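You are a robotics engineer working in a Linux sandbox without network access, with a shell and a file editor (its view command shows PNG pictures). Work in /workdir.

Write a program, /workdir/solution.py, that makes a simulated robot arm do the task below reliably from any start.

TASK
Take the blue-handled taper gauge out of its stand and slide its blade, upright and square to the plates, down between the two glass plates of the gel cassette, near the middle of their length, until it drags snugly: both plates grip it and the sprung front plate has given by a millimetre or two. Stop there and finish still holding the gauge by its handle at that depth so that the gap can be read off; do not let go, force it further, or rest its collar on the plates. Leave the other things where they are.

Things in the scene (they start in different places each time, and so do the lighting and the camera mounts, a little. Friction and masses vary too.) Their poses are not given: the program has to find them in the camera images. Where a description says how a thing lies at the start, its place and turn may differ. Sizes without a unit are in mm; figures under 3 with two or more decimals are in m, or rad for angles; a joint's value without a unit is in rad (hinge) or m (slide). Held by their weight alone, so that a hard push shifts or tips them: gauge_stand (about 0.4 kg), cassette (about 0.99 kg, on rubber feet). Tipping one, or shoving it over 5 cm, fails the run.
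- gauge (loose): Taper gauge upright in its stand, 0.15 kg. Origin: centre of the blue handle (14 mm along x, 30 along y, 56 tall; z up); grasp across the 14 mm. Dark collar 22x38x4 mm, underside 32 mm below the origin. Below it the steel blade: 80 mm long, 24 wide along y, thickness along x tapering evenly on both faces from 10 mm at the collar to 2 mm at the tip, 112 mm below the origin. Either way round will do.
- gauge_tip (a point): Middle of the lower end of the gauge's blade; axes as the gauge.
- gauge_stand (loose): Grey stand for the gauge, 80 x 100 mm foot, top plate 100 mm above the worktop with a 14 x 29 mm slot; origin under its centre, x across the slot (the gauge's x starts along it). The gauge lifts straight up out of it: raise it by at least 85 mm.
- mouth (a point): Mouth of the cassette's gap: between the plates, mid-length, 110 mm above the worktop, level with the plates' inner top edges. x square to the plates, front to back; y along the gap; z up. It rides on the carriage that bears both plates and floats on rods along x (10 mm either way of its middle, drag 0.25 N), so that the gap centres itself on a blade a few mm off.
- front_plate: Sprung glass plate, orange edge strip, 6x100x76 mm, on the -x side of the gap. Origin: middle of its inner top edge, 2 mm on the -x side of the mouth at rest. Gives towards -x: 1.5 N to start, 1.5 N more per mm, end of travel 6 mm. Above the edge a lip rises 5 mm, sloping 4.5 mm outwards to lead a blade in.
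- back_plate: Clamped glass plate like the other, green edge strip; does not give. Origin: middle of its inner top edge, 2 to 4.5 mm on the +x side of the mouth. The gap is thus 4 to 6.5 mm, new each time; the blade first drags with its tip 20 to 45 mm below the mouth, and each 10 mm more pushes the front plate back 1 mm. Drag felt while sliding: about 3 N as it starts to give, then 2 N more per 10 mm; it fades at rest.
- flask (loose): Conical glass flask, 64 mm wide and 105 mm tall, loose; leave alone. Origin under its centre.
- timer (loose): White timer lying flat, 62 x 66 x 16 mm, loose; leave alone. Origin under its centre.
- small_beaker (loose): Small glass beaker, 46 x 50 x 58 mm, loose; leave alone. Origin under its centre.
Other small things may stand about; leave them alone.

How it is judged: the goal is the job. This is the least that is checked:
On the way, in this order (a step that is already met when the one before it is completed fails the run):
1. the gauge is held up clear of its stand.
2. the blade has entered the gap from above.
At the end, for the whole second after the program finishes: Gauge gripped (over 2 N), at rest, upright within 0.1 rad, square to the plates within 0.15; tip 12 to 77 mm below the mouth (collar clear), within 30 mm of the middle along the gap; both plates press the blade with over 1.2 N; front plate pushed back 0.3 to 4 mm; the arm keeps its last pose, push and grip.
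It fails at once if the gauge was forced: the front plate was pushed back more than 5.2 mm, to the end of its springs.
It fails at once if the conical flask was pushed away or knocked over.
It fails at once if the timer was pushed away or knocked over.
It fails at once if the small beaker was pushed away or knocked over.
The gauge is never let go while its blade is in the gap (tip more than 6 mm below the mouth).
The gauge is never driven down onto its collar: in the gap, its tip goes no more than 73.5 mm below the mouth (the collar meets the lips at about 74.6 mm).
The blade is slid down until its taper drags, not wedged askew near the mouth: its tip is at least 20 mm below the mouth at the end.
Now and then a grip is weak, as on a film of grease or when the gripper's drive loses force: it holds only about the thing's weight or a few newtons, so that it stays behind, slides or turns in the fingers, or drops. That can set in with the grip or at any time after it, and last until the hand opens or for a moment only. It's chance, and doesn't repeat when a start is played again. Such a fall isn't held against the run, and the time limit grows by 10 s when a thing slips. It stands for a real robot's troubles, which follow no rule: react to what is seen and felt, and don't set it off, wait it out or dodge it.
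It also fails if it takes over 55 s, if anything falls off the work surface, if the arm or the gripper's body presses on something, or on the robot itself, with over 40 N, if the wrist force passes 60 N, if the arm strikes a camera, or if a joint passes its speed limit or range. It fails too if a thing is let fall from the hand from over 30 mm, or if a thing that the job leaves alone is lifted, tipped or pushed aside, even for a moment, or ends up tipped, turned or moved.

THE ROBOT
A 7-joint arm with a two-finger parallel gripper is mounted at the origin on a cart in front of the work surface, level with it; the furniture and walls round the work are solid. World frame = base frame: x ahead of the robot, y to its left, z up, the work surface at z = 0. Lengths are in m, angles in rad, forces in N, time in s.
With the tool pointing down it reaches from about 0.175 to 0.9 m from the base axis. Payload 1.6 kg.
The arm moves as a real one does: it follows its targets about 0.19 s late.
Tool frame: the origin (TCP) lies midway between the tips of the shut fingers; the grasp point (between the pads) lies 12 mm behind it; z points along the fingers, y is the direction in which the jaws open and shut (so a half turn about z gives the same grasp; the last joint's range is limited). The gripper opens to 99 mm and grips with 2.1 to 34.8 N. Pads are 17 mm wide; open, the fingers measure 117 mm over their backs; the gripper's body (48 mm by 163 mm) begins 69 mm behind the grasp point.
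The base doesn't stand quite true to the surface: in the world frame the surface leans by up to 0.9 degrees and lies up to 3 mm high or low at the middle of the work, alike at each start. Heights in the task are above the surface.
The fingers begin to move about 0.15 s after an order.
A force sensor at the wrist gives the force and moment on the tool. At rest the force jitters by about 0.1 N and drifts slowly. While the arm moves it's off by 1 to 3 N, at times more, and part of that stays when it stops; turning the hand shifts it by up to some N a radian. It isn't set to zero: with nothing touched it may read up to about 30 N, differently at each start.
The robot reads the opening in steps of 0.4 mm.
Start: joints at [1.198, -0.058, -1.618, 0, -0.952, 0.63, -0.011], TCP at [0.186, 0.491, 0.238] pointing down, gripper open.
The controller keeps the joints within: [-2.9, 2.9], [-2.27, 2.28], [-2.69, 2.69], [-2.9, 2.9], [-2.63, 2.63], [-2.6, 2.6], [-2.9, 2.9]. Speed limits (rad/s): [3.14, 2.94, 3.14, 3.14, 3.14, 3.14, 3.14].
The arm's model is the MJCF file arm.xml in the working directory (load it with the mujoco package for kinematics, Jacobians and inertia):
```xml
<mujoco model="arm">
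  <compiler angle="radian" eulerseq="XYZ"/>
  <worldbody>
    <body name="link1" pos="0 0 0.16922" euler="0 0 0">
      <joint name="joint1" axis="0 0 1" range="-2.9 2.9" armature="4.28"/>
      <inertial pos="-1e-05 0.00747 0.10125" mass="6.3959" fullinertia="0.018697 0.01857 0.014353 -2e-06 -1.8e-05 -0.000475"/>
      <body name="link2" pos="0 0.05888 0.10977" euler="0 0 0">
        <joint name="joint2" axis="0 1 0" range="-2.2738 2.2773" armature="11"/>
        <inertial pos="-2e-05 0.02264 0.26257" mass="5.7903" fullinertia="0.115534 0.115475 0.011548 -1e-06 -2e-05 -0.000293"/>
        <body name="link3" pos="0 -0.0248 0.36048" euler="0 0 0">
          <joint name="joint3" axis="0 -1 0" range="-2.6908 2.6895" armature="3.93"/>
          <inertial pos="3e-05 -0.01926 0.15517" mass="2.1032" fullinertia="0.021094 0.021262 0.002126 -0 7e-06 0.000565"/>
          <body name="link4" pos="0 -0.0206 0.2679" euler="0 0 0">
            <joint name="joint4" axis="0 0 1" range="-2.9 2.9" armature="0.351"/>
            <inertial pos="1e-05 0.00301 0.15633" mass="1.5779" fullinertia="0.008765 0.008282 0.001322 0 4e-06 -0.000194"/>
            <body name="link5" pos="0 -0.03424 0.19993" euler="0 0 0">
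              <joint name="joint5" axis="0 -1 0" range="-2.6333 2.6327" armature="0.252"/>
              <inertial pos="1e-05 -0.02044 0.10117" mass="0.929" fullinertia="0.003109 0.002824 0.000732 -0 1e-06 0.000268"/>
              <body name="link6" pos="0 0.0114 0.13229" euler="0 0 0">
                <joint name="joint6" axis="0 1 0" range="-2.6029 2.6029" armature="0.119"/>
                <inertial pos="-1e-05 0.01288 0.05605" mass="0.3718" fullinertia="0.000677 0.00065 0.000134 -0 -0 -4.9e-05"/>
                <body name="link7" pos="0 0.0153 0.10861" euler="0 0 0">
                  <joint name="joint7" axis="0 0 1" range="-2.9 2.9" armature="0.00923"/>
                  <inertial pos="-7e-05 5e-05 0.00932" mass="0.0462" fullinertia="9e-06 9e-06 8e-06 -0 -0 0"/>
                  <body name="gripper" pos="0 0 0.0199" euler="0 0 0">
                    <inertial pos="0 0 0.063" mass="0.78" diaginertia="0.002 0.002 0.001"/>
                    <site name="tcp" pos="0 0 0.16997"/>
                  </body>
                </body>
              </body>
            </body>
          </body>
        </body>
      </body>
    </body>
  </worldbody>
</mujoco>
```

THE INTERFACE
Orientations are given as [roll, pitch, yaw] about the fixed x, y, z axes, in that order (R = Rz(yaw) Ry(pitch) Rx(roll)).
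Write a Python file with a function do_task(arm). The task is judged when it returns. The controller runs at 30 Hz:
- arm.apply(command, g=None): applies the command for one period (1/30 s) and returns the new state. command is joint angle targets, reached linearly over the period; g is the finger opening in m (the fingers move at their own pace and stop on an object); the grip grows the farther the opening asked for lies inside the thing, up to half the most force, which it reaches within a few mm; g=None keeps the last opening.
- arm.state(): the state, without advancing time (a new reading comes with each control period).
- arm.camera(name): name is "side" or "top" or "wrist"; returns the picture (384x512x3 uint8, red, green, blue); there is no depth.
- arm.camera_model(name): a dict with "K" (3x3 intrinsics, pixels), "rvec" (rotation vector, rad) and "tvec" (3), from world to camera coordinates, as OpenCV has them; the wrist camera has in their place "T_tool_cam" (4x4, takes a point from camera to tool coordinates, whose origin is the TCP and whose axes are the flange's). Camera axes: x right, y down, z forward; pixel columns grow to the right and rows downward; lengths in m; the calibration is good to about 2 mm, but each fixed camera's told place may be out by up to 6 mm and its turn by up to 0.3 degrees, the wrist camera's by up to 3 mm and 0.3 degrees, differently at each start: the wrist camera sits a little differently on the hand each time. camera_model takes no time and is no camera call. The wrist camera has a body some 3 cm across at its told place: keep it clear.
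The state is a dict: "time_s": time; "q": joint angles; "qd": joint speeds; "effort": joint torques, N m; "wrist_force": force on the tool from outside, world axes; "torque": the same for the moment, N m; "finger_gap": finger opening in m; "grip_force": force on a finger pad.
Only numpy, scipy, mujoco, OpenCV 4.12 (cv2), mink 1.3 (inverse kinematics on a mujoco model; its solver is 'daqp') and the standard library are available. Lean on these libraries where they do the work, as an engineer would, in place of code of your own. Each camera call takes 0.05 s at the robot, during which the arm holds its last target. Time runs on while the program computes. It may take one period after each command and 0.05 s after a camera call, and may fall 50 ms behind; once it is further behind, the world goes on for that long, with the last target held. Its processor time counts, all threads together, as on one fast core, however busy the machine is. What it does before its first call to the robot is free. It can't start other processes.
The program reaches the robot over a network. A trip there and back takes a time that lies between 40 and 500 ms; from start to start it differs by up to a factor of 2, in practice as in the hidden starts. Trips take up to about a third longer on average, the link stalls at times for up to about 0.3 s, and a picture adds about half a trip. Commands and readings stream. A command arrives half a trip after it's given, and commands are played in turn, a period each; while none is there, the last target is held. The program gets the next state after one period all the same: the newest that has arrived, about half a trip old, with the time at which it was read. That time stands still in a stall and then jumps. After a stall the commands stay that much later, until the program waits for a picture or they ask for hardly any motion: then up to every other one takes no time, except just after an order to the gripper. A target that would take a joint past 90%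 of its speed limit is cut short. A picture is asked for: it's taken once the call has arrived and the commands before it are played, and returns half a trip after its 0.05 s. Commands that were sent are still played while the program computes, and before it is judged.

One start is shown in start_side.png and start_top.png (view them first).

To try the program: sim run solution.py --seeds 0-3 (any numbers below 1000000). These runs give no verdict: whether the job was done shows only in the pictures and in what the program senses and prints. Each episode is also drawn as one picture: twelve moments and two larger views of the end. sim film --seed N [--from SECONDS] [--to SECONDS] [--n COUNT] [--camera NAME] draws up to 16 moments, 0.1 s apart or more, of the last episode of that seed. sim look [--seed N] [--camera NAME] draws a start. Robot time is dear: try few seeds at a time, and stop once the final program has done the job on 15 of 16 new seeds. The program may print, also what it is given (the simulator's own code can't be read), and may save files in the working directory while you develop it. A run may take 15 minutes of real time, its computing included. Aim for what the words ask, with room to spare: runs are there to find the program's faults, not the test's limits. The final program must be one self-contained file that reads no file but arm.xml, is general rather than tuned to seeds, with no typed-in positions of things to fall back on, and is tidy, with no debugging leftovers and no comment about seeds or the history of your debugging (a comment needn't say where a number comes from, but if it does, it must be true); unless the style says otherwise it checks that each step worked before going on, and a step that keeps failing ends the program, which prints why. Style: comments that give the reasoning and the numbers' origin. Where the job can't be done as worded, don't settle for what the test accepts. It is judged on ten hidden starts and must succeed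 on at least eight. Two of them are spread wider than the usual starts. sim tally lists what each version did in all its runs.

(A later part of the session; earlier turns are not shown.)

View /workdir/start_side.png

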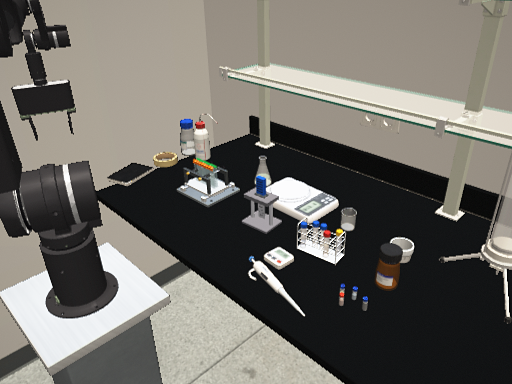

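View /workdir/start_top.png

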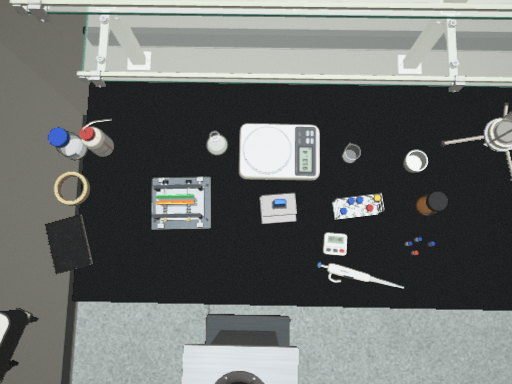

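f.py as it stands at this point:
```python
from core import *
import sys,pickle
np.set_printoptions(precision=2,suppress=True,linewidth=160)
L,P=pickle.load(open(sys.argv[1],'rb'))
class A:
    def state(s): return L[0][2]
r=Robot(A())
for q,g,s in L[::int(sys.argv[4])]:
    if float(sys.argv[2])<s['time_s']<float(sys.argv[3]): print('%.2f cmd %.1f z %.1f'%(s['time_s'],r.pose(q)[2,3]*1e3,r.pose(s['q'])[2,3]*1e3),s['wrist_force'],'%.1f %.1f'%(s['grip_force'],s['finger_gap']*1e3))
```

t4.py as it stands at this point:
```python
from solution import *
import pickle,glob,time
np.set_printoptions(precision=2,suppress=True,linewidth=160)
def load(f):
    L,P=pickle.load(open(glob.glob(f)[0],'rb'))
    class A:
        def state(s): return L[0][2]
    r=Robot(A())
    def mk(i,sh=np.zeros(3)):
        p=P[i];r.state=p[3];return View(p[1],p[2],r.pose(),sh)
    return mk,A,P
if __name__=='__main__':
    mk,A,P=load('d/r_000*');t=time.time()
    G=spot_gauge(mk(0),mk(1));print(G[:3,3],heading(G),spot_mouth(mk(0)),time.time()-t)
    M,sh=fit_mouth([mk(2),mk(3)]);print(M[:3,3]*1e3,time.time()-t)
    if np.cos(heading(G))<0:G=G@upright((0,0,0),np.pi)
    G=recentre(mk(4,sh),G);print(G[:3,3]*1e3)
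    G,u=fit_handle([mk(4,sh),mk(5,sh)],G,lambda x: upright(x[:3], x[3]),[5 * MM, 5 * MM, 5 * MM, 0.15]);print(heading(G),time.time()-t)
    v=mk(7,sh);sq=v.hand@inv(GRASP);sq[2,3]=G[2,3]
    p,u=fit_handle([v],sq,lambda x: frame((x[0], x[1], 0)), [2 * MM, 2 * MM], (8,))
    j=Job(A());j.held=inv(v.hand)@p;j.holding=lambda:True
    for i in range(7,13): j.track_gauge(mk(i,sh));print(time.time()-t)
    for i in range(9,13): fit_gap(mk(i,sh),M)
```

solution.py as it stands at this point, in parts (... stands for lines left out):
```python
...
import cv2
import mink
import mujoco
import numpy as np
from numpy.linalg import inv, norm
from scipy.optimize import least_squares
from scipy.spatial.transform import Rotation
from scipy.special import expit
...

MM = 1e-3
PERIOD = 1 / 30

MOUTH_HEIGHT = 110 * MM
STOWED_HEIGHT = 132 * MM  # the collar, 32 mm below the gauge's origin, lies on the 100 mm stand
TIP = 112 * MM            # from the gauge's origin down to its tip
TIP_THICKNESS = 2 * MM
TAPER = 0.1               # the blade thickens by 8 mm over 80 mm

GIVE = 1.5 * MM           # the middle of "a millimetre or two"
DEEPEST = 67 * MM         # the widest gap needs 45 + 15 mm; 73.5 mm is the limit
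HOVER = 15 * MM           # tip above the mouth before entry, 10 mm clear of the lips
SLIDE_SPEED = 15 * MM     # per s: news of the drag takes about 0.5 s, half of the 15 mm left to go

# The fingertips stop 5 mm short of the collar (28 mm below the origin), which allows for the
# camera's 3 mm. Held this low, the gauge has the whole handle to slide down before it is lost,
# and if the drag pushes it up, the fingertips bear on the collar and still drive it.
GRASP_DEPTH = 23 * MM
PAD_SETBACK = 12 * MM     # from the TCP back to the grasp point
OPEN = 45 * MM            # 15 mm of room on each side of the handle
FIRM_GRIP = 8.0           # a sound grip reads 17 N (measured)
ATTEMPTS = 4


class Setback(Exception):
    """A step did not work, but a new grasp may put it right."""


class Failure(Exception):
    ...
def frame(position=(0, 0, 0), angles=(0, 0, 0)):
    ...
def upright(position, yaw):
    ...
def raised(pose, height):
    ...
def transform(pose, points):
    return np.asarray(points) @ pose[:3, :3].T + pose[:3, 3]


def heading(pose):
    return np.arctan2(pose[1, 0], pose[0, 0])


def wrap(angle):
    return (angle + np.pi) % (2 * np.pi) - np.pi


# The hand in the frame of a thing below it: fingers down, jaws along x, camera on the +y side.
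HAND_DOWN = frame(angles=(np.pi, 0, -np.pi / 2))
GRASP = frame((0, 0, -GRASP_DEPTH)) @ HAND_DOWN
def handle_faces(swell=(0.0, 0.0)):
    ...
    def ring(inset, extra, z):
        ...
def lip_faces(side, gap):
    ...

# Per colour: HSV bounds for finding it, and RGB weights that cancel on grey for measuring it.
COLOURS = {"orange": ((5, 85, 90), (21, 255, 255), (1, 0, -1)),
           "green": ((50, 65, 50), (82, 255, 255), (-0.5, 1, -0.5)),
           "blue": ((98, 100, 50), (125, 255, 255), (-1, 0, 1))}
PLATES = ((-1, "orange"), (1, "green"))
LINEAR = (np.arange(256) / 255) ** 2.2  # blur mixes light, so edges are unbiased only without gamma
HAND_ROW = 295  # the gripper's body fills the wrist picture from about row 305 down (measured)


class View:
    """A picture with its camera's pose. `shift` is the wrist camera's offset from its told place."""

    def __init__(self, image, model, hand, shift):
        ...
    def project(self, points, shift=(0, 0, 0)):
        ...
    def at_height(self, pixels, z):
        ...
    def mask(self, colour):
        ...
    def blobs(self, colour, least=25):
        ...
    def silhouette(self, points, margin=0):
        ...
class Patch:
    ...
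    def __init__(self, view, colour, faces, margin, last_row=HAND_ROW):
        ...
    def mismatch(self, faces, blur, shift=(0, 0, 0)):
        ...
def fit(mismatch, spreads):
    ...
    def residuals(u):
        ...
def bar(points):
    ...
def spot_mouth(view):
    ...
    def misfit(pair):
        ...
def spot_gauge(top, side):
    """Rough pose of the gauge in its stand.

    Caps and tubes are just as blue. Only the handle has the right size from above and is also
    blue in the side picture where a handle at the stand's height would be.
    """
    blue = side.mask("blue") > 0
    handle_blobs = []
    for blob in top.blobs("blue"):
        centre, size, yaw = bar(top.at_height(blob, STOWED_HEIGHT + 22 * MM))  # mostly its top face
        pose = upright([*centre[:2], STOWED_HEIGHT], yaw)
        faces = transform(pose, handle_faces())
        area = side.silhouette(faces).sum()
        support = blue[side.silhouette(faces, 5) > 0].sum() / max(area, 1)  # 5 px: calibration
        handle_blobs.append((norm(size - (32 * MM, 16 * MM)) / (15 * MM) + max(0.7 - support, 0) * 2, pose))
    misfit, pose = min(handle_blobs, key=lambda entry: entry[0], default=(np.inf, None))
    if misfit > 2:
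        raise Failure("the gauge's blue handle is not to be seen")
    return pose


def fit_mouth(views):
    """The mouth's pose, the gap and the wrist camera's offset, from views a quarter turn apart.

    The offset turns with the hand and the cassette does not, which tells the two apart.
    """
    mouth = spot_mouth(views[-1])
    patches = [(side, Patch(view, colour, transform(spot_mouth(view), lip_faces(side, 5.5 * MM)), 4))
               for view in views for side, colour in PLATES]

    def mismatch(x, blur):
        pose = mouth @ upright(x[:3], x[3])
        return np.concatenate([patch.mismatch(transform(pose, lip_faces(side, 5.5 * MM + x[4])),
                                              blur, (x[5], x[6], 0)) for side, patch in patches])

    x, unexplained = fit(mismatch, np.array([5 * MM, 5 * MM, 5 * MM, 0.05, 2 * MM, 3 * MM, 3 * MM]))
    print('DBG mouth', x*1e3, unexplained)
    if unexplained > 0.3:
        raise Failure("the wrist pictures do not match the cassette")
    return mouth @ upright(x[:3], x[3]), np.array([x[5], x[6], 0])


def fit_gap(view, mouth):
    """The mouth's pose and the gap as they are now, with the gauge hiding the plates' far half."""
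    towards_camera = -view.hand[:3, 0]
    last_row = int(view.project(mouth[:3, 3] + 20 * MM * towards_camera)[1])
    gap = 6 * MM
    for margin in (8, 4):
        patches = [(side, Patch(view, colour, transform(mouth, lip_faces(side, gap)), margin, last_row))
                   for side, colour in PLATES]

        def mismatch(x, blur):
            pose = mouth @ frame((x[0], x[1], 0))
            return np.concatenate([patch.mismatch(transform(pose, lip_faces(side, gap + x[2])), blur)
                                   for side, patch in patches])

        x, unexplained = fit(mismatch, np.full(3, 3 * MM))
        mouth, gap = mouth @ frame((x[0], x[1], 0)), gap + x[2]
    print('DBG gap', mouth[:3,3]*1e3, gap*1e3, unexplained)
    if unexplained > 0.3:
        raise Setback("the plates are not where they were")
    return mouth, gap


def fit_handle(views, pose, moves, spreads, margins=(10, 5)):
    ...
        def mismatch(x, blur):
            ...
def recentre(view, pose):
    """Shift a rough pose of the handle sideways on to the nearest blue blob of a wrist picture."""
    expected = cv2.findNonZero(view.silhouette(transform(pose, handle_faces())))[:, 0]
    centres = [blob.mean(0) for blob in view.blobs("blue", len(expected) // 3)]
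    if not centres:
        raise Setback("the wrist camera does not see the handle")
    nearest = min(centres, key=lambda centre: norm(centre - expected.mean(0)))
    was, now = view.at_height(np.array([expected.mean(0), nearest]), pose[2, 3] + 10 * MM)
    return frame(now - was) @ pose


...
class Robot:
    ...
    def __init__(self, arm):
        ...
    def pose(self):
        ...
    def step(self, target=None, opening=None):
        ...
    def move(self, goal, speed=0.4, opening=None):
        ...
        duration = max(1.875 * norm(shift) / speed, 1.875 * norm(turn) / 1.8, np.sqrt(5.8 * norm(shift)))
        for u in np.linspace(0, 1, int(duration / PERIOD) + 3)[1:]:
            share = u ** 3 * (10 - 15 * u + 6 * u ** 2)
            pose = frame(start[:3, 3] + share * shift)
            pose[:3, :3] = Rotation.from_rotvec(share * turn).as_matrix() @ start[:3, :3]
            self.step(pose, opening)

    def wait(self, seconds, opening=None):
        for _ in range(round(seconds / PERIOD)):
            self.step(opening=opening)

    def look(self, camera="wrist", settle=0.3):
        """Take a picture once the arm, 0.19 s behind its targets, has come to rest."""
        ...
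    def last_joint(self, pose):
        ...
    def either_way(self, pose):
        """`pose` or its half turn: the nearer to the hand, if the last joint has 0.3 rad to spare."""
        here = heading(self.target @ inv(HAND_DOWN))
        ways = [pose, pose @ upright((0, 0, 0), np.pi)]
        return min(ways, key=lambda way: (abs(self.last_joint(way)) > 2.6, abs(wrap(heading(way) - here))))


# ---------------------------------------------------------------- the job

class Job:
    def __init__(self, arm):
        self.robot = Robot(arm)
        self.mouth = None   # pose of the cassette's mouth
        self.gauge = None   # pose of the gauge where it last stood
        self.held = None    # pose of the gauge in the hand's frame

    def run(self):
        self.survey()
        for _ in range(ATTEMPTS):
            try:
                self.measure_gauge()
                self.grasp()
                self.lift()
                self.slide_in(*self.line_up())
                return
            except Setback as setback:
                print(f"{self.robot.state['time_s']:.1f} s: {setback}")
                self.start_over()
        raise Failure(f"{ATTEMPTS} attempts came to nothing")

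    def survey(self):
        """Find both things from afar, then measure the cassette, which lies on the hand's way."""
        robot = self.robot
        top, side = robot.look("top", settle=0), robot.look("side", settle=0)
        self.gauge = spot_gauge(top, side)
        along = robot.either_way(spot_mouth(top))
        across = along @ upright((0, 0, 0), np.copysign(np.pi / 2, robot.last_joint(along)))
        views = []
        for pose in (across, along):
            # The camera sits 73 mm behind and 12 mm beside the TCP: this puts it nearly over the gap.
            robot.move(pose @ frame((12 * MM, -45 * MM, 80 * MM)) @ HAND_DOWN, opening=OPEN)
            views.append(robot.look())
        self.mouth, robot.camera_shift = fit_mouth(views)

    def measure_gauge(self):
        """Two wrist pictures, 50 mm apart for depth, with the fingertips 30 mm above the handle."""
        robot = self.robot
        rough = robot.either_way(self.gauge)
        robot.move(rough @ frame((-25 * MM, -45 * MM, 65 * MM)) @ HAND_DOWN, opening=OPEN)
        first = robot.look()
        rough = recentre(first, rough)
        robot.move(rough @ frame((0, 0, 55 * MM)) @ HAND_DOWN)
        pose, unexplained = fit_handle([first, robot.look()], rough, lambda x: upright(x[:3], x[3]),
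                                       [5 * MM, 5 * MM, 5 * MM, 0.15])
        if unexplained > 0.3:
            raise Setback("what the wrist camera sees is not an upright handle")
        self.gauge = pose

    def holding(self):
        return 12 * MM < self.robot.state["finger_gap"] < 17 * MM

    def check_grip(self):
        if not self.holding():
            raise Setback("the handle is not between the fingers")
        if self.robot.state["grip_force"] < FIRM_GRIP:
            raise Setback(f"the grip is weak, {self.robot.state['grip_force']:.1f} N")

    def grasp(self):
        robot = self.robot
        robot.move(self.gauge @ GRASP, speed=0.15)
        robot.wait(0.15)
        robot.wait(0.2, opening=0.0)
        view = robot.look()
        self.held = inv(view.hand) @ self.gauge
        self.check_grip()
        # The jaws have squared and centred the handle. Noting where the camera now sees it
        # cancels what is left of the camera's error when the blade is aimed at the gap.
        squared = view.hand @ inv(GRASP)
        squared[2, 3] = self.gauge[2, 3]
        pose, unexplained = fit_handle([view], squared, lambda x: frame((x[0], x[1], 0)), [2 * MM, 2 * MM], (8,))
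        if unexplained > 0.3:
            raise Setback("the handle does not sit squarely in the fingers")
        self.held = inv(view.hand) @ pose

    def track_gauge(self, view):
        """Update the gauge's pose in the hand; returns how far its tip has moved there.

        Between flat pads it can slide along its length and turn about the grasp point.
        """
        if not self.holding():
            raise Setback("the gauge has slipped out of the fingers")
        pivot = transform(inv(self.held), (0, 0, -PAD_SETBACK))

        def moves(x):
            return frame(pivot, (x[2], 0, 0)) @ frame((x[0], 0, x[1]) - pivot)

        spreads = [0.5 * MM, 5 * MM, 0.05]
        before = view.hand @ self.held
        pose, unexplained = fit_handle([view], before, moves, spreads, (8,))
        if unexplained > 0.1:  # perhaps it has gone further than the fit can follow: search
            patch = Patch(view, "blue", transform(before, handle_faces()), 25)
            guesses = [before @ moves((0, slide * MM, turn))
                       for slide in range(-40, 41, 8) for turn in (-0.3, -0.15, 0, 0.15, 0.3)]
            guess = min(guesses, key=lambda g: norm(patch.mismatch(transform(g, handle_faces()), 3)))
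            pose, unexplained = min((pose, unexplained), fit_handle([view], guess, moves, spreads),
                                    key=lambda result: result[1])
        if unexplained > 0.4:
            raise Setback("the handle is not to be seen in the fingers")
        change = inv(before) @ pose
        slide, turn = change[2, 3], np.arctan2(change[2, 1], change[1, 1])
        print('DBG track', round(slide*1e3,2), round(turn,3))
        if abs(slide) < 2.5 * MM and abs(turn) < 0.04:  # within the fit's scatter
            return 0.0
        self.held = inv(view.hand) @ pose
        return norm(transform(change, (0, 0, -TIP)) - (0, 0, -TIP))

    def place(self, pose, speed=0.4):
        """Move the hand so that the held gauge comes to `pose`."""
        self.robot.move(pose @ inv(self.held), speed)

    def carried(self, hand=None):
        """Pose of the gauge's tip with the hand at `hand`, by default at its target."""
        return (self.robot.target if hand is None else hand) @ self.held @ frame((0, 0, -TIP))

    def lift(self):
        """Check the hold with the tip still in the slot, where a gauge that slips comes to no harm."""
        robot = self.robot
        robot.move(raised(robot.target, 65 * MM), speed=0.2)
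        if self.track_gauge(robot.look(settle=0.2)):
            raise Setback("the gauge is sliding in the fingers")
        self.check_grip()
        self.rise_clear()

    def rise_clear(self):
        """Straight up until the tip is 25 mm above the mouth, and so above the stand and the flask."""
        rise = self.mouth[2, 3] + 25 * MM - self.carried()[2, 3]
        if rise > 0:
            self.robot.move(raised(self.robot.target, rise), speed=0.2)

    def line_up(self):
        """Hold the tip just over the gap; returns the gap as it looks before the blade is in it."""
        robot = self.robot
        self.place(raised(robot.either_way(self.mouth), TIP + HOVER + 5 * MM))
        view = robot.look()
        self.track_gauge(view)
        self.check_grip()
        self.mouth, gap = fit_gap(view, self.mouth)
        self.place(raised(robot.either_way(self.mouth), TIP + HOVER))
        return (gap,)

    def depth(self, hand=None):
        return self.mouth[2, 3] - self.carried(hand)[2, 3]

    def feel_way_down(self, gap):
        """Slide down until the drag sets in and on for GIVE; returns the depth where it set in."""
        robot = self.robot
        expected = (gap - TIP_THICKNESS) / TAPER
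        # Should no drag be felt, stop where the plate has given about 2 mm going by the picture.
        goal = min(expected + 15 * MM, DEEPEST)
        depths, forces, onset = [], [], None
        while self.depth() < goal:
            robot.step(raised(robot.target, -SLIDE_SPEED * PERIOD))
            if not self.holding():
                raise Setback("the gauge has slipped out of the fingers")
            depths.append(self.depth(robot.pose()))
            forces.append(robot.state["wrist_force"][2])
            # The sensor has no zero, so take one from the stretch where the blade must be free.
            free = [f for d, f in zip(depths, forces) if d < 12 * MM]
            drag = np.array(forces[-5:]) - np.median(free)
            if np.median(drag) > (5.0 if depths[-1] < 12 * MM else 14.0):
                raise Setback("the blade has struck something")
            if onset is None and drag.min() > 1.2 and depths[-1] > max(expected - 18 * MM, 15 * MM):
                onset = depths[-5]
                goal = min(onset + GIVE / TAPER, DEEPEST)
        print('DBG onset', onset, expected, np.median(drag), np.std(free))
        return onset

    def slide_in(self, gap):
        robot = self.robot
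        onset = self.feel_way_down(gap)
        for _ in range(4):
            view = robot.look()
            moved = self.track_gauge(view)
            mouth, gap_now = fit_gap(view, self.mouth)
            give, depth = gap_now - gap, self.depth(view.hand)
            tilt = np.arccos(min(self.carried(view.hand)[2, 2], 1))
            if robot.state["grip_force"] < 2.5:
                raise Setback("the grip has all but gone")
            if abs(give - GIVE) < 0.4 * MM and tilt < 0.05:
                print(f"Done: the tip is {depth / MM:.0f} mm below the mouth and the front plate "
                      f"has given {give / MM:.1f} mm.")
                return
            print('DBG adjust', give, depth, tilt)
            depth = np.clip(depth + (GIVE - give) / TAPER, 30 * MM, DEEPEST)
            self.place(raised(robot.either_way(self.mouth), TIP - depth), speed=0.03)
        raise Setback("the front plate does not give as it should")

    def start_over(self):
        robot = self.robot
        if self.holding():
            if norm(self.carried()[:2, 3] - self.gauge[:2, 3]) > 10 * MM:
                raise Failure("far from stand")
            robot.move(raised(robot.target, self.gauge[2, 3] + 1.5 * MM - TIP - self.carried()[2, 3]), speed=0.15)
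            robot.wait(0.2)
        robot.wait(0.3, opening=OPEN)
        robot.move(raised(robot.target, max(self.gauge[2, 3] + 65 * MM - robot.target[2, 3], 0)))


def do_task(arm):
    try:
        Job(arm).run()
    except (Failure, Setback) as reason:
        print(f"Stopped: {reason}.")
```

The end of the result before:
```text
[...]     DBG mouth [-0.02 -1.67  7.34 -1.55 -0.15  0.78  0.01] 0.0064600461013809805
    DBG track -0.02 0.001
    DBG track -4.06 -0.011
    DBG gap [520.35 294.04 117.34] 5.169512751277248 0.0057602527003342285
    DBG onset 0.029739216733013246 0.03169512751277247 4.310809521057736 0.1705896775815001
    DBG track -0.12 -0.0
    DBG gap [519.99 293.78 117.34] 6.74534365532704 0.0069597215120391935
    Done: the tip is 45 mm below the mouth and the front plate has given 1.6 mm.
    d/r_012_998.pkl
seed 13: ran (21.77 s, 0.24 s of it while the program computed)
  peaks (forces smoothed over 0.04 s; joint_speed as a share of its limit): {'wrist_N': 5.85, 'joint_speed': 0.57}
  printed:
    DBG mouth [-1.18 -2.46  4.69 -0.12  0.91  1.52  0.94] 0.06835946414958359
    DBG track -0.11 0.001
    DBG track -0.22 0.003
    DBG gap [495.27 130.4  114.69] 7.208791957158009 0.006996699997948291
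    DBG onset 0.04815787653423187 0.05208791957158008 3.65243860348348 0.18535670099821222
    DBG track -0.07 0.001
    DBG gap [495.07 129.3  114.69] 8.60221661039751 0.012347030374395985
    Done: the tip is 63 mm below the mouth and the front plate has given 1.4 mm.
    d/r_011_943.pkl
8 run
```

```bash
cd /workdir; python f.py d/r_012* 10.5 17 3; python - <<'E'
import pickle,glob,cv2,numpy as np
L,P=pickle.load(open(glob.glob('d/r_012*')[0],'rb'))
a=np.hstack([cv2.resize(P[i][1][180:310,250:330,::-1],None,fx=5,fy=5,interpolation=cv2.INTER_CUBIC) for i in (6,7,8,9)])
L,P=pickle.load(open(glob.glob('d/r_011*')[0],'rb'))
b=np.hstack([cv2.resize(P[i][1][40:240,160:360,::-1],None,fx=4,fy=4,interpolation=cv2.INTER_CUBIC) for i in (2,3)])
cv2.imwrite('m.png',np.vstack([a,b]))
print([p[3]['qd'].round(3) for p in P])
for f in sorted(glob.glob('d/r_*')):
    L,P=pickle.load(open(f,'rb'));g=np.array([s['grip_force'] for q,_,s in L]);i=np.argmax(g>10);print(f,g[i+3:].min().round(1),g[i+3:].max().round(1))
E
```

View /workdir/m.png

```text
10.61 cmd 108.2 z 127.1 [ 2.86  9.05 -2.39] 0.0 45.0
10.71 cmd 108.2 z 118.2 [ 2.76  8.59 -2.29] 0.0 45.0
10.80 cmd 108.2 z 112.8 [ 3.62  8.81 -2.41] 0.0 45.0
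10.91 cmd 108.2 z 109.9 [ 3.32  8.93 -2.53] 0.0 45.0
11.00 cmd 108.2 z 109.3 [ 3.55  8.85 -2.1 ] 0.0 45.0
11.08 cmd 108.2 z 109.1 [ 3.03  8.81 -2.22] 0.0 44.6
11.21 cmd 108.2 z 108.8 [ 3.37  8.78 -2.45] 0.0 20.2
11.61 cmd 108.7 z 108.6 [2.12 9.58 3.21] 17.4 13.7
11.72 cmd 114.9 z 108.6 [1.85 9.51 3.53] 17.4 13.7
11.80 cmd 128.8 z 108.6 [1.98 9.64 3.46] 17.4 13.7
11.92 cmd 146.7 z 108.7 [ 3.69  9.25 -3.03] 17.4 13.7
12.02 cmd 162.6 z 111.1 [ 3.52  8.76 -4.9 ] 17.4 13.7
12.12 cmd 171.4 z 121.2 [ 3.07  9.45 -4.48] 17.4 13.7
12.22 cmd 173.2 z 137.5 [ 3.1  8.7 -4.6] 17.4 13.7
12.32 cmd 173.2 z 154.1 [ 3.18  9.02 -3.25] 17.4 13.7
12.42 cmd 173.2 z 165.6 [ 3.06  9.24 -3.72] 17.4 13.7
12.85 cmd 175.0 z 172.3 [ 2.86  9.18 -3.97] 17.4 13.7
12.88 cmd 184.0 z 172.4 [ 3.24  9.39 -4.  ] 17.4 13.7
13.06 cmd 199.6 z 173.0 [ 3.28  9.23 -4.06] 17.4 13.7
13.15 cmd 216.3 z 173.5 [ 3.29  9.27 -4.39] 17.4 13.7
13.26 cmd 227.9 z 176.8 [ 2.91  8.86 -4.84] 17.4 13.7
13.35 cmd 231.7 z 184.8 [ 3.6   9.39 -4.92] 17.4 13.7
13.46 cmd 231.8 z 200.3 [ 3.2   8.86 -4.82] 17.4 13.7
13.56 cmd 231.8 z 215.3 [ 3.2   8.48 -3.15] 17.4 13.7
13.65 cmd 231.7 z 225.0 [ 2.8   8.84 -3.54] 17.4 13.7
13.75 cmd 231.6 z 229.4 [ 3.58  9.12 -3.44] 17.4 13.7
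13.85 cmd 231.5 z 230.2 [ 3.24  8.56 -3.69] 17.4 13.7
13.96 cmd 231.3 z 230.8 [ 3.28  8.62 -4.02] 17.4 13.7
14.03 cmd 231.0 z 231.3 [ 3.28  8.47 -3.99] 17.4 13.7
14.15 cmd 230.6 z 231.4 [ 3.65  8.81 -4.07] 17.4 13.7
14.26 cmd 230.3 z 231.3 [ 3.52  8.1  -3.95] 17.4 13.7
14.36 cmd 229.9 z 231.2 [ 2.8   7.58 -4.29] 17.4 13.7
14.45 cmd 229.5 z 231.1 [ 3.21  9.04 -4.68] 17.4 13.7
14.56 cmd 229.0 z 230.9 [ 4.22  9.2  -4.29] 17.4 13.7
14.62 cmd 228.6 z 230.7 [ 3.12  9.36 -4.39] 17.4 13.7
14.75 cmd 228.2 z 230.1 [ 3.09  9.51 -4.34] 17.4 13.7
14.86 cmd 227.9 z 229.9 [ 2.55  9.28 -3.57] 17.4 13.7
14.95 cmd 227.5 z 229.5 [ 3.16  8.64 -4.26] 17.4 13.7
15.05 cmd 227.3 z 229.0 [ 2.3   9.06 -4.76] 17.4 13.7
15.16 cmd 227.1 z 228.5 [ 1.99 10.44 -4.3 ] 17.4 13.7
15.25 cmd 226.9 z 227.9 [ 2.73  9.87 -4.67] 17.4 13.7
15.35 cmd 226.9 z 227.3 [ 2.86  9.22 -4.03] 17.4 13.7
15.46 cmd 226.8 z 226.8 [ 3.07 10.17 -4.12] 17.4 13.7
15.55 cmd 226.8 z 226.4 [ 2.82  9.91 -3.72] 17.4 13.7
15.65 cmd 226.8 z 226.1 [ 3.09  9.99 -3.33] 17.4 13.7
15.75 cmd 226.8 z 226.1 [ 2.94  9.71 -4.33] 17.4 13.7
15.85 cmd 226.8 z 226.5 [ 2.81  9.73 -4.27] 17.4 13.7
16.32 cmd 226.3 z 226.9 [ 2.71  9.7  -3.96] 17.4 13.7
16.41 cmd 225.4 z 226.9 [ 2.65  9.52 -3.74] 17.4 13.7
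16.49 cmd 223.9 z 226.8 [ 2.74  9.7  -3.85] 17.4 13.7
16.61 cmd 222.4 z 226.7 [ 2.72  9.67 -3.67] 17.4 13.7
16.73 cmd 220.9 z 225.8 [ 3.06  9.35 -3.68] 17.4 13.7
16.82 cmd 219.4 z 224.8 [ 2.62  9.54 -3.43] 17.4 13.7
16.93 cmd 217.9 z 223.5 [ 2.8   9.43 -3.53] 17.4 13.7
[array([ 0.002,  0.001, -0.001,  0.   , -0.001,  0.   , -0.001]), array([ 0.   , -0.001, -0.001, -0.   ,  0.001, -0.   ,  0.001]), array([-0.003,  0.003,  0.002,  0.   , -0.   , -0.   ,  0.001]), array([-0.002, -0.   ,  0.   , -0.   ,  0.001,  0.   , -0.01 ]), array([-0.005,  0.002,  0.003, -0.   ,  0.   , -0.001, -0.016]), array([ 0.003,  0.001, -0.004,  0.   , -0.001, -0.002,  0.004]), array([ 0.   , -0.   , -0.   , -0.   , -0.   ,  0.001, -0.001]), array([-0.001, -0.001,  0.006,  0.001, -0.008,  0.011,  0.001]), array([ 0.005,  0.001,  0.001, -0.002,  0.001,  0.   ,  0.016]), array([-0.   , -0.001,  0.   , -0.   ,  0.001, -0.001, -0.   ])]
d/r_000_166.pkl 17.3 17.3
d/r_001_719.pkl 17.4 17.4
d/r_002_379.pkl 17.4 17.4
d/r_003_908.pkl 17.6 17.7
d/r_004_319.pkl 17.4 17.4
d/r_005_283.pkl 17.4 17.4
d/r_006_29.pkl 17.4 17.4
d/r_007_948.pkl 17.4 17.4
d/r_008_159.pkl 17.4 17.4
d/r_009_19.pkl 17.4 17.4
d/r_010_335.pkl 23.1 23.4
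d/r_011_943.pkl 17.4 17.4
d/r_012_998.pkl 12.2 17.4
```

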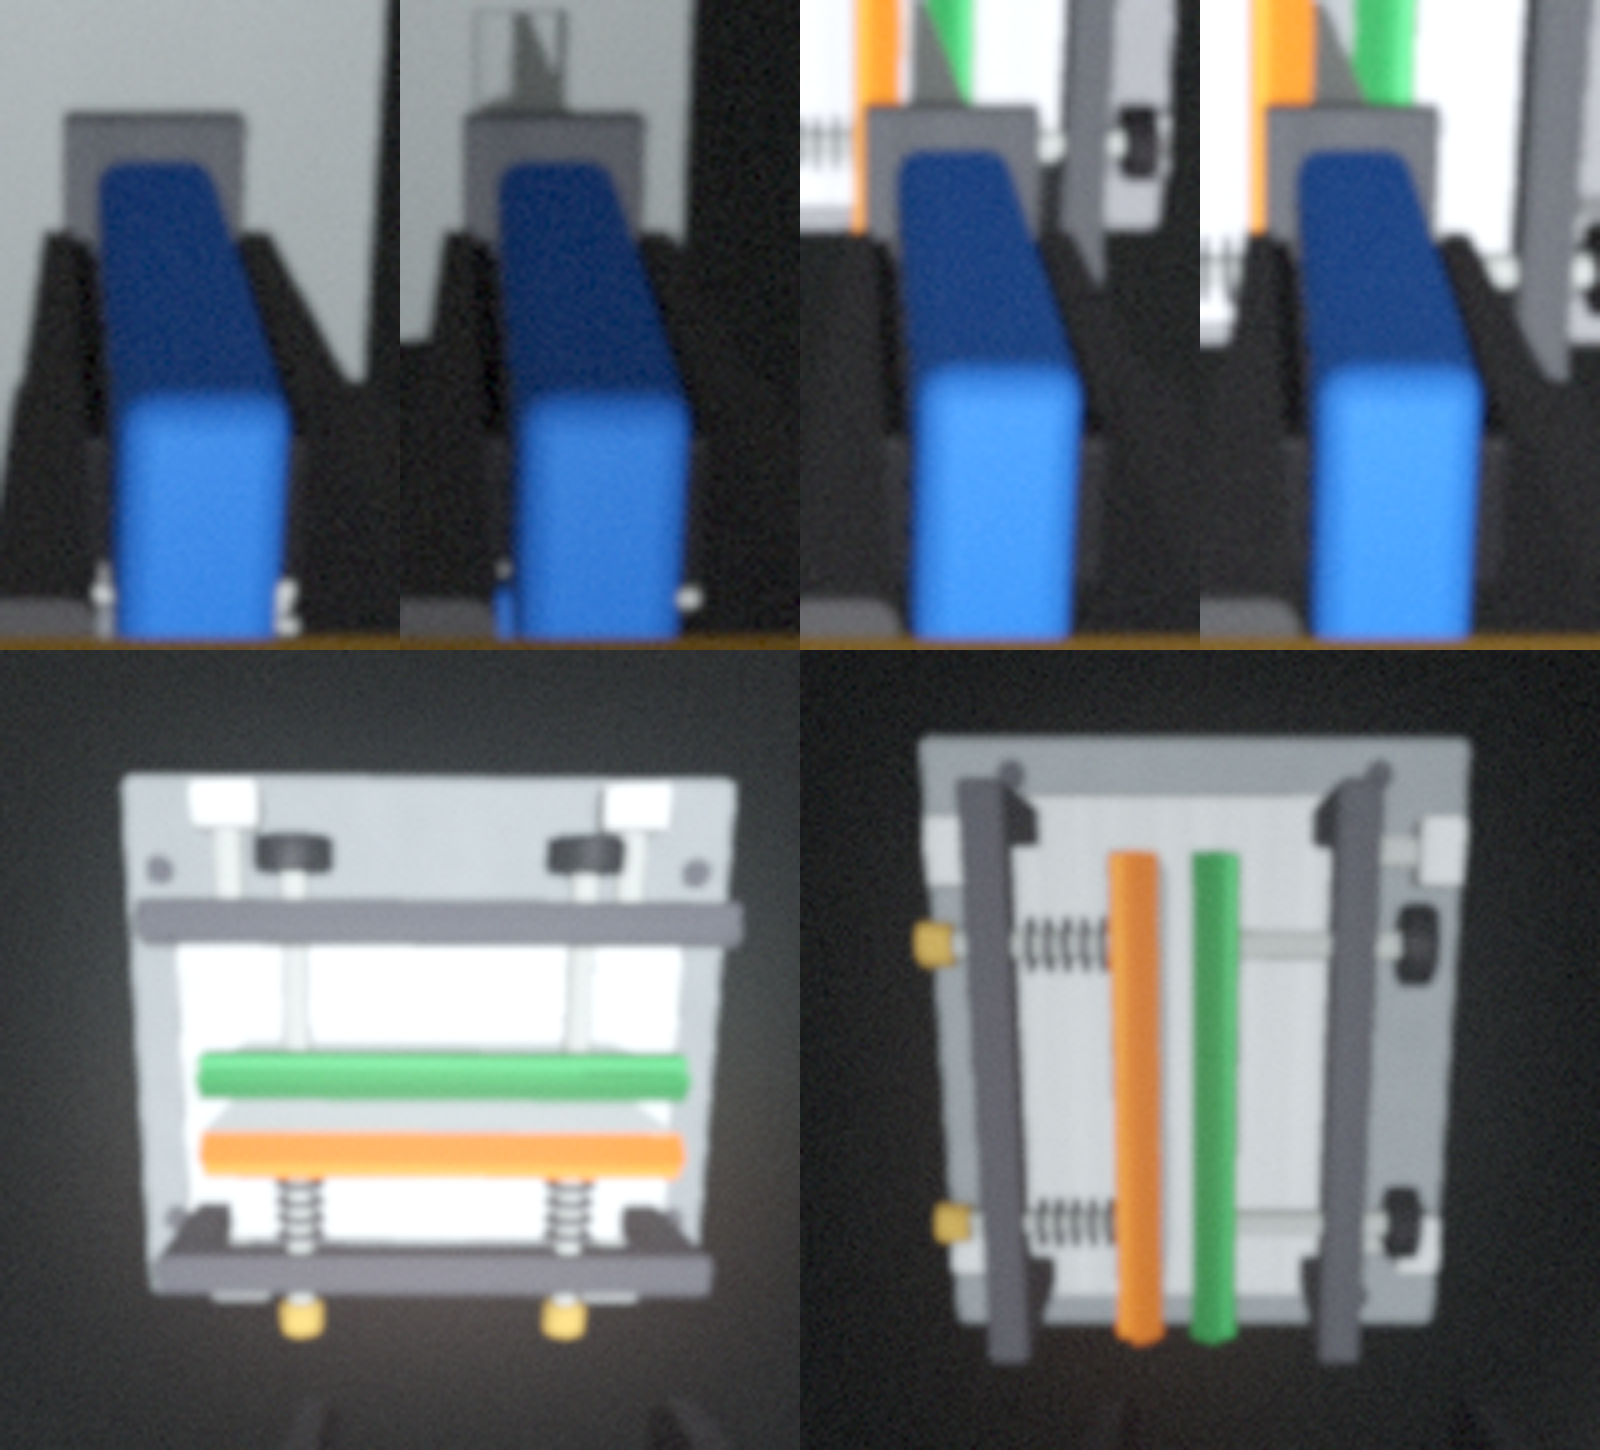

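```bash
cd /workdir; python - <<'E'
s=open('solution.py').read()
i=s.index('# ---------------------------------------------------------------- the job')
s=s[:i]+'''# ---------------------------------------------------------------- the job

class Job:
    def __init__(self, arm):
        self.robot = Robot(arm)
        self.mouth = None   # pose of the cassette's mouth
        self.stowed = None  # pose of the gauge in its stand
        self.held = None    # pose of the gauge in the hand's frame

    def run(self):
        places = self.survey()
        for _ in range(ATTEMPTS):
            gauge = self.find_gauge(places)
            try:
                self.grasp(gauge)
                self.lift()
                self.slide_in(self.line_up())
                return
            except Setback as setback:
                print(f"{self.robot.state['time_s']:.1f} s: {setback}; taking a new grasp.")
                places = self.start_over()
        raise Failure(f"{ATTEMPTS} attempts came to nothing")

    # -- finding

    def survey(self):
        """Measure the cassette, which lies on the hand's way; returns where the gauge may be."""
        robot = self.robot
        top, side = robot.look("top", settle=0), robot.look("side", settle=0)
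        places = spot_gauge(top, side)
        along = robot.either_way(spot_mouth(top))
        across = along @ upright((0, 0, 0), np.copysign(np.pi / 2, robot.last_joint(along)))
        views = []
        for pose in (across, along):
            # The camera sits 73 mm behind and 12 mm beside the TCP: this puts it nearly over the gap.
            robot.move(pose @ frame((12 * MM, -45 * MM, 80 * MM)) @ HAND_DOWN, opening=OPEN)
            views.append(robot.look())
        self.mouth, robot.camera_shift = fit_mouth(views)
        return places

    def find_gauge(self, places):
        """Try each rough pose with two wrist pictures, taken 50 mm apart to give depth."""
        robot = self.robot
        for place in places:
            rough = robot.either_way(place)
            # The fingertips stay some 30 mm above the handle, and cross over at the higher level.
            goal = rough @ frame((-25 * MM, -45 * MM, 65 * MM)) @ HAND_DOWN
            if goal[2, 3] > robot.target[2, 3] + 15 * MM:
                robot.move(raised(robot.target, goal[2, 3] - robot.target[2, 3]))
            robot.move(goal, opening=OPEN)
            first = robot.look()
            rough = recentre(first, rough)
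            if rough is None:
                continue
            robot.move(rough @ frame((0, 0, 55 * MM)) @ HAND_DOWN)
            # The stand holds the gauge upright at a known height. In the gap it may lean along
            # the plates and stick at any depth.
            in_gap = distance(rough, self.mouth) < 60 * MM
            height, lean = (15 * MM, 0.15) if in_gap else (5 * MM, 1e-3)
            pose, unexplained = fit_handle([first, robot.look()], rough,
                                           lambda x: frame(x[:3], (x[3], 0, x[4])),
                                           [5 * MM, 5 * MM, height, lean, 0.15], (20, 10, 5))
            if unexplained < MATCH:
                if not in_gap:
                    self.stowed = pose
                return pose
        raise Failure("the gauge is not standing in its stand or in the gap; "
                      "if it has fallen over, it has to be stood up again")

    # -- holding

    def holding(self):
        return 12 * MM < self.robot.state["finger_gap"] < 17 * MM

    def check_grip(self, least):
        if not self.holding():
            raise Setback("the handle is not between the fingers")
        if self.robot.state["grip_force"] < least:
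            raise Setback(f"the grip is weak, {self.robot.state['grip_force']:.1f} N")

    def grasp(self, gauge):
        robot = self.robot
        self.held = inv(GRASP)
        robot.move(gauge @ GRASP, speed=0.15)
        robot.wait(0.3)
        robot.wait(0.2, opening=0.0)
        view = robot.look()
        if not self.holding():  # a stall of the link may have held up the reading
            view = robot.look()
        self.check_grip(FIRM_GRIP)
        # The jaws have squared and centred the handle. Noting where the camera now sees it
        # cancels what is left of the camera's error when the blade is aimed at the gap.
        squared = view.hand @ self.held
        squared[2, 3] = gauge[2, 3]
        pose, unexplained = fit_handle([view], squared, lambda x: frame((x[0], x[1], 0)),
                                       [2 * MM, 2 * MM], (8,))
        if unexplained > MATCH:
            raise Setback("the handle does not sit squarely in the fingers")
        self.held = inv(view.hand) @ pose

    def track_gauge(self, view):
        """Update the gauge's pose in the hand from a picture; returns whether it has moved.

        Between flat pads it can slide along its length and turn about the grasp point.
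        """
        self.check_grip(0.0)
        pivot = transform(inv(self.held), (0, 0, -PAD_SETBACK))

        def moves(x):
            return frame(pivot, (x[2], 0, 0)) @ frame((x[0], 0, x[1]) - pivot)

        spreads = [0.5 * MM, 5 * MM, 0.05]
        before = view.hand @ self.held
        pose, unexplained = fit_handle([view], before, moves, spreads, (8,))
        if unexplained > MATCH / 3:  # it may have gone further than the fit can follow: search
            patch = Patch(view, "blue", transform(before, handle_faces()), 25)
            guesses = [before @ moves((0, slide * MM, turn))
                       for slide in range(-40, 41, 8) for turn in (-0.3, -0.15, 0, 0.15, 0.3)]
            guess = min(guesses, key=lambda g: norm(patch.mismatch(transform(g, handle_faces()), 3)))
            pose, unexplained = min((pose, unexplained), fit_handle([view], guess, moves, spreads),
                                    key=lambda result: result[1])
        if unexplained > MATCH:
            raise Setback("the handle cannot be made out in the fingers")
        change = inv(before) @ pose
        slide, turn = change[2, 3], np.arctan2(change[2, 1], change[1, 1])
        print('DBG track', round(slide*1e3,2), round(turn,3), unexplained)
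        if abs(slide) < 2.5 * MM and abs(turn) < 0.04:  # a still gauge reads up to 1.5 mm, 0.025 rad
            return False
        print(f"The gauge has slid {slide / MM:.0f} mm and turned {turn:.2f} rad in the fingers.")
        self.held = inv(view.hand) @ pose
        return True

    def tip(self, hand):
        """Pose of the held gauge's tip with the hand at `hand`."""
        return hand @ self.held @ frame((0, 0, -TIP))

    def depth(self, hand):
        return self.mouth[2, 3] - self.tip(hand)[2, 3]

    def place(self, pose, speed=0.4):
        """Move the hand so that the held gauge comes to `pose`, either way round."""
        self.robot.move(self.robot.either_way(pose) @ inv(self.held), speed)

    def lift(self):
        """Check the hold while the tip is 15 mm down the slot, where a slip does no harm."""
        robot = self.robot
        robot.move(raised(robot.target, 65 * MM), speed=0.2)
        if self.track_gauge(robot.look(settle=0.2)):
            raise Setback("the grip does not hold")
        self.check_grip(FIRM_GRIP)
        self.rise_clear()

    def rise_clear(self):
        """Straight up until the tip is HOVER above the mouth, and so above the stand and flask."""
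        rise = self.depth(self.robot.target) + HOVER
        if rise > 0:
            self.robot.move(raised(self.robot.target, rise), speed=0.2)

    # -- gauging

    def line_up(self):
        """Bring the tip over the gap; returns the gap as it looks with no blade in it.

        A gauge that has slipped on the way is aimed afresh, not taken back: the gap is the
        nearest thing that will catch it.
        """
        robot = self.robot
        self.place(raised(self.mouth, TIP + HOVER))
        view = robot.look()
        self.track_gauge(view)
        self.check_grip(LEAST_GRIP)
        if self.depth(view.hand) > -LIP_HEIGHT:  # slid so far that the tip may be against a lip
            self.rise_clear()
            view = robot.look()
        self.mouth, gap = fit_gap(view, self.mouth)
        self.place(raised(self.mouth, TIP + min(-self.depth(view.hand), 15 * MM)))
        return gap

    def feel_way_down(self, limit):
        """Slide down to depth `limit`, but no further than GIVE calls for once drag is felt."""
        robot = self.robot
        goal, dragging = limit, False
        for hand, drag in robot.creep():
            if not dragging and drag > DRAG_ONSET:
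                dragging = True
                goal = min(limit, self.depth(hand) + GIVE / TAPER)
                print('DBG onset', self.depth(hand), limit-.015)
                if goal < limit - 12 * MM:  # too early for the gap that was seen: look first
                    return
            if self.depth(robot.target) >= goal or drag > MOST_DRAG or not self.holding():
                return

    def slide_in(self, gap):
        """Go down by feel, then correct by sight until the front plate has given enough."""
        robot = self.robot
        # The gap looks up to 0.7 mm wider than it is (measured), so the feel usually acts first.
        limit = (gap - TIP_THICKNESS + GIVE) / TAPER
        for _ in range(5):
            limit = min(limit, DEEPEST)
            if self.depth(robot.target) < limit:
                self.feel_way_down(limit)
            view = robot.look()
            slipped = self.track_gauge(view)
            self.check_grip(LEAST_GRIP)
            depth = self.depth(view.hand)
            if depth < 10 * MM:
                raise Setback("the blade has stuck at the mouth")
            give = fit_gap(view, self.mouth)[1] - gap
            tilt = np.arccos(min(self.tip(view.hand)[2, 2], 1))
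            if abs(give - GIVE) < 0.4 * MM and tilt < 0.06:
                print(f"Done: the tip is about {depth / MM:.0f} mm below the mouth and the front "
                      f"plate has given {give / MM:.1f} mm.")
                return
            print('DBG adjust', give, depth, tilt)
            if give > 0.3 * MM:  # three times what the pictures scatter by
                limit = depth + (GIVE - give) / TAPER
            if slipped or limit < depth:
                self.place(raised(self.mouth, TIP - min(depth, limit)), speed=0.03)
        raise Setback("the front plate does not give as it should")

    # -- recovering

    def start_over(self):
        """Free the hand, which also ends a weak grip; returns where the gauge may now be."""
        robot = self.robot
        if self.holding():
            self.put_back()
        robot.wait(0.4, opening=OPEN)
        in_gap = raised(self.mouth, TIP - 40 * MM)
        places = sorted([self.stowed, in_gap], key=lambda place: distance(place, robot.target))
        robot.move(raised(robot.target, max(places[0][2, 3] + 65 * MM - robot.target[2, 3], 0)))
        return places

    def put_back(self):
        """Return the gauge to its stand, as it may not be let go in the gap."""
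        robot = self.robot
        tip = self.tip(robot.target)
        if distance(tip, self.stowed) > 15 * MM or tip[2, 3] > self.stowed[2, 3] - COLLAR:
            self.rise_clear()
            robot.wait(0.4)
            if not self.holding() or not self.enter_slot():
                return
        self.place(raised(self.stowed, 2 * MM), speed=0.15)
        robot.wait(0.2)

    def enter_slot(self):
        """Feel the tip into the stand's slot; returns False if the gauge is lost on the way."""
        robot = self.robot
        rim = self.stowed[2, 3] - COLLAR
        self.place(raised(self.stowed, self.mouth[2, 3] + HOVER + TIP - self.stowed[2, 3]))
        for along in (0, 4 * MM, -4 * MM):  # the slot is only 5 mm longer than the blade is wide
            view = robot.look()
            if not self.holding():
                return False
            self.track_gauge(view)
            self.place(self.stowed @ frame((0, along, TIP - COLLAR + 6 * MM)))
            for hand, drag in robot.creep():
                if drag > DRAG_ONSET:
                    break
                if self.tip(hand)[2, 3] < rim - 4 * MM:
                    return True
            robot.move(raised(robot.target, 20 * MM))
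        raise Failure("the gauge will not go back into its stand")


def do_task(arm):
    try:
        Job(arm).run()
    except (Failure, Setback) as reason:
        print(f"Stopped: {reason}.")
'''
def rep(a,b):
    global s
    assert s.count(a)==1,a
    s=s.replace(a,b)
rep('''    def wait(self, seconds''','''    def creep(self):
        """Go down slowly until the caller stops; yields the hand's pose and the drag felt there.

        The sensor has no zero, so the drag is the rise over the median of the earlier readings.
        It has to last for 5 readings, and the pose is that of the first of them.
        """
        hands, forces = [], []
        while True:
            self.step(raised(self.target, -SLIDE_SPEED * PERIOD))
            hands.append(self.pose())
            forces.append(self.state["wrist_force"][2])
            drag = min(forces[-5:]) - np.median(forces[:-5]) if len(forces) > 10 else 0.0
            yield hands[-5:][0], drag

    def wait(self, seconds''')
rep('''def wrap(angle):''','''def distance(a, b):
    """Between two poses, seen from above."""
    return norm(a[:2, 3] - b[:2, 3])


def wrap(angle):''')
rep('''    expected = cv2.findNonZero(view''','''    expected = cv2.findNonZero(view''')
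rep('''    """Shift a rough pose of the handle sideways on to the nearest blue blob of a wrist picture."""''','''    """A rough pose of the handle, shifted on to the nearest blue blob; None if none is near."""''')
rep('''        raise Setback("the wrist camera does not see the handle")''','''        return None''')
rep('''    return frame(now - was) @ pose''','''    return frame(now - was) @ pose if norm(now - was) < 40 * MM else None''')
rep('''    """Rough pose of the gauge in its stand.''','''    """Rough poses of the gauge in its stand, the likeliest first.''')
rep('handle_blobs = []','candidates = []')
a=s.index('        handle_blobs.append');b=s.index('def fit_mouth')
s=s[:a]+'''        misfit = norm(size - (32 * MM, 16 * MM)) / (15 * MM) + 2 * max(0.7 - support, 0)
        print('DBG cand', centre, size*1e3, round(support,2), round(misfit,2))
        if misfit < 2:
            candidates.append((misfit, pose))
    if not candidates:
        raise Failure("the gauge's blue handle is not to be seen")
    return [pose for _, pose in sorted(candidates, key=lambda entry: entry[0])[:2]]


'''+s[b:]
s=s.replace('unexplained > 0.3','unexplained > MATCH')
rep('''HAND_ROW = 295 ''','''MATCH = 0.25    # most contrast a fit may leave unexplained; good ones leave under 0.07 (measured)
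HAND_ROW = 295 ''')
rep('''HOVER = 15 * MM           # tip above the mouth before entry, 10 mm clear of the lips
''','''HOVER = 25 * MM           # tip above the mouth while carried: it may slip 20 mm and clear the lips
''')
rep('''TIP_THICKNESS =''','''COLLAR = 32 * MM          # and to the underside of its collar
LIP_HEIGHT = 5 * MM
TIP_THICKNESS =''')
rep('''FIRM_GRIP = 8.0           # a sound grip reads 17 N (measured)
''','''FIRM_GRIP = 8.0           # asked for before leaving the stand; a sound grip reads 17 N (measured)
LEAST_GRIP = 2.3          # enough to finish with: 2 N counts as gripped
''')
rep('''
# The fingertips stop''','''DRAG_ONSET = 1.2          # the drag sets in with about 3 N; readings scatter by 0.2 N (measured)
MOST_DRAG = 9.0           # what 3 mm of give would bring; GIVE brings about 6 N

# The fingertips stop''')
open('solution.py','w').write(s)
E
cat > t6.py <<'E'
from t4 import *
for f in sorted(glob.glob('d/r_0*')):
    mk,A,P=load(f);print(f);spot_gauge(mk(0),mk(1))
o=pickle.load(open('d/p0.pkl','rb'))
t=View(o['top'][1],o['top'][0],np.eye(4),np.zeros(3));s=View(o['side'][1],o['side'][0],np.eye(4),np.zeros(3))
for z in (.3,.35,.4,.45):
    p=t.at_height(np.array([[80,69.],[300,73]]),z);print(p,s.project(p))
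cv2.imwrite('m.png',cv2.resize(o['side'][1][:200,150:450,::-1],None,fx=4,fy=4))
E
python t6.py | awk '/DBG/{if($NF>2.2)next}1' | cut -c1-90
```

View /workdir/m.png

```text
d/r_000_166.pkl
DBG cand [ 0.53 -0.15  0.15] [30.09 18.2 ] 0.77 0.19
d/r_001_719.pkl
DBG cand [ 0.54 -0.3   0.15] [15.77 13.9 ] 0.24 2.01
DBG cand [ 0.52 -0.14  0.15] [33.53 14.42] 0.85 0.15
d/r_002_379.pkl
DBG cand [ 0.41 -0.09  0.15] [30.39 14.29] 0.77 0.16
d/r_003_908.pkl
DBG cand [ 0.53 -0.01  0.15] [29.64 17.37] 0.82 0.18
d/r_004_319.pkl
DBG cand [ 0.55 -0.3   0.15] [15.81 14.15] 0.31 1.87
DBG cand [ 0.5  -0.15  0.15] [31.59 15.66] 0.83 0.04
d/r_005_283.pkl
DBG cand [ 0.54 -0.28  0.15] [15.22 14.17] 0.23 2.06
DBG cand [ 0.54 -0.31  0.15] [15.74 13.38] 0.32 1.85
DBG cand [ 0.45 -0.13  0.15] [30.   14.67] 0.86 0.16
d/r_006_29.pkl
DBG cand [ 0.54 -0.3   0.15] [14.92 14.03] 0.2 2.15
DBG cand [ 0.45 -0.13  0.15] [32.45 13.75] 0.82 0.15
d/r_007_948.pkl
DBG cand [ 0.48 -0.03  0.15] [31.1  15.81] 0.87 0.06
d/r_008_159.pkl
DBG cand [ 0.54 -0.31  0.15] [16.51 14.34] 0.21 2.03
DBG cand [ 0.45 -0.11  0.15] [31.42 13.51] 0.78 0.17
d/r_009_19.pkl
DBG cand [ 0.53 -0.3   0.15] [15.81 14.45] 0.3 1.89
DBG cand [ 0.53 -0.28  0.15] [15.66 14.13] 0.24 2.02
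DBG cand [ 0.41 -0.13  0.15] [33.07 13.95] 0.89 0.15
d/r_010_335.pkl
DBG cand [ 0.54 -0.3   0.15] [14.94 13.78] 0.2 2.14
DBG cand [0.44 0.03 0.15] [30.51 14.54] 0.8 0.14
d/r_011_943.pkl
DBG cand [ 0.51 -0.07  0.15] [31.34 14.8 ] 0.93 0.09
d/r_012_998.pkl
DBG cand [ 0.54 -0.3   0.15] [14.89 13.71] 0.21 2.13
DBG cand [ 0.48 -0.16  0.15] [34.11 14.32] 0.81 0.18
[[ 0.82  0.39  0.3 ]
 [ 0.81 -0.13  0.3 ]] [[224.55  83.67]
 [331.75 109.55]]
[[ 0.8   0.37  0.35]
 [ 0.79 -0.12  0.35]] [[222.91  72.25]
 [327.41  94.76]]
[[ 0.78  0.35  0.4 ]
 [ 0.77 -0.12  0.4 ]] [[221.18  60.13]
 [322.86  79.21]]
[[ 0.76  0.33  0.45]
 [ 0.75 -0.12  0.45]] [[219.34  47.26]
 [318.06  62.84]]
```

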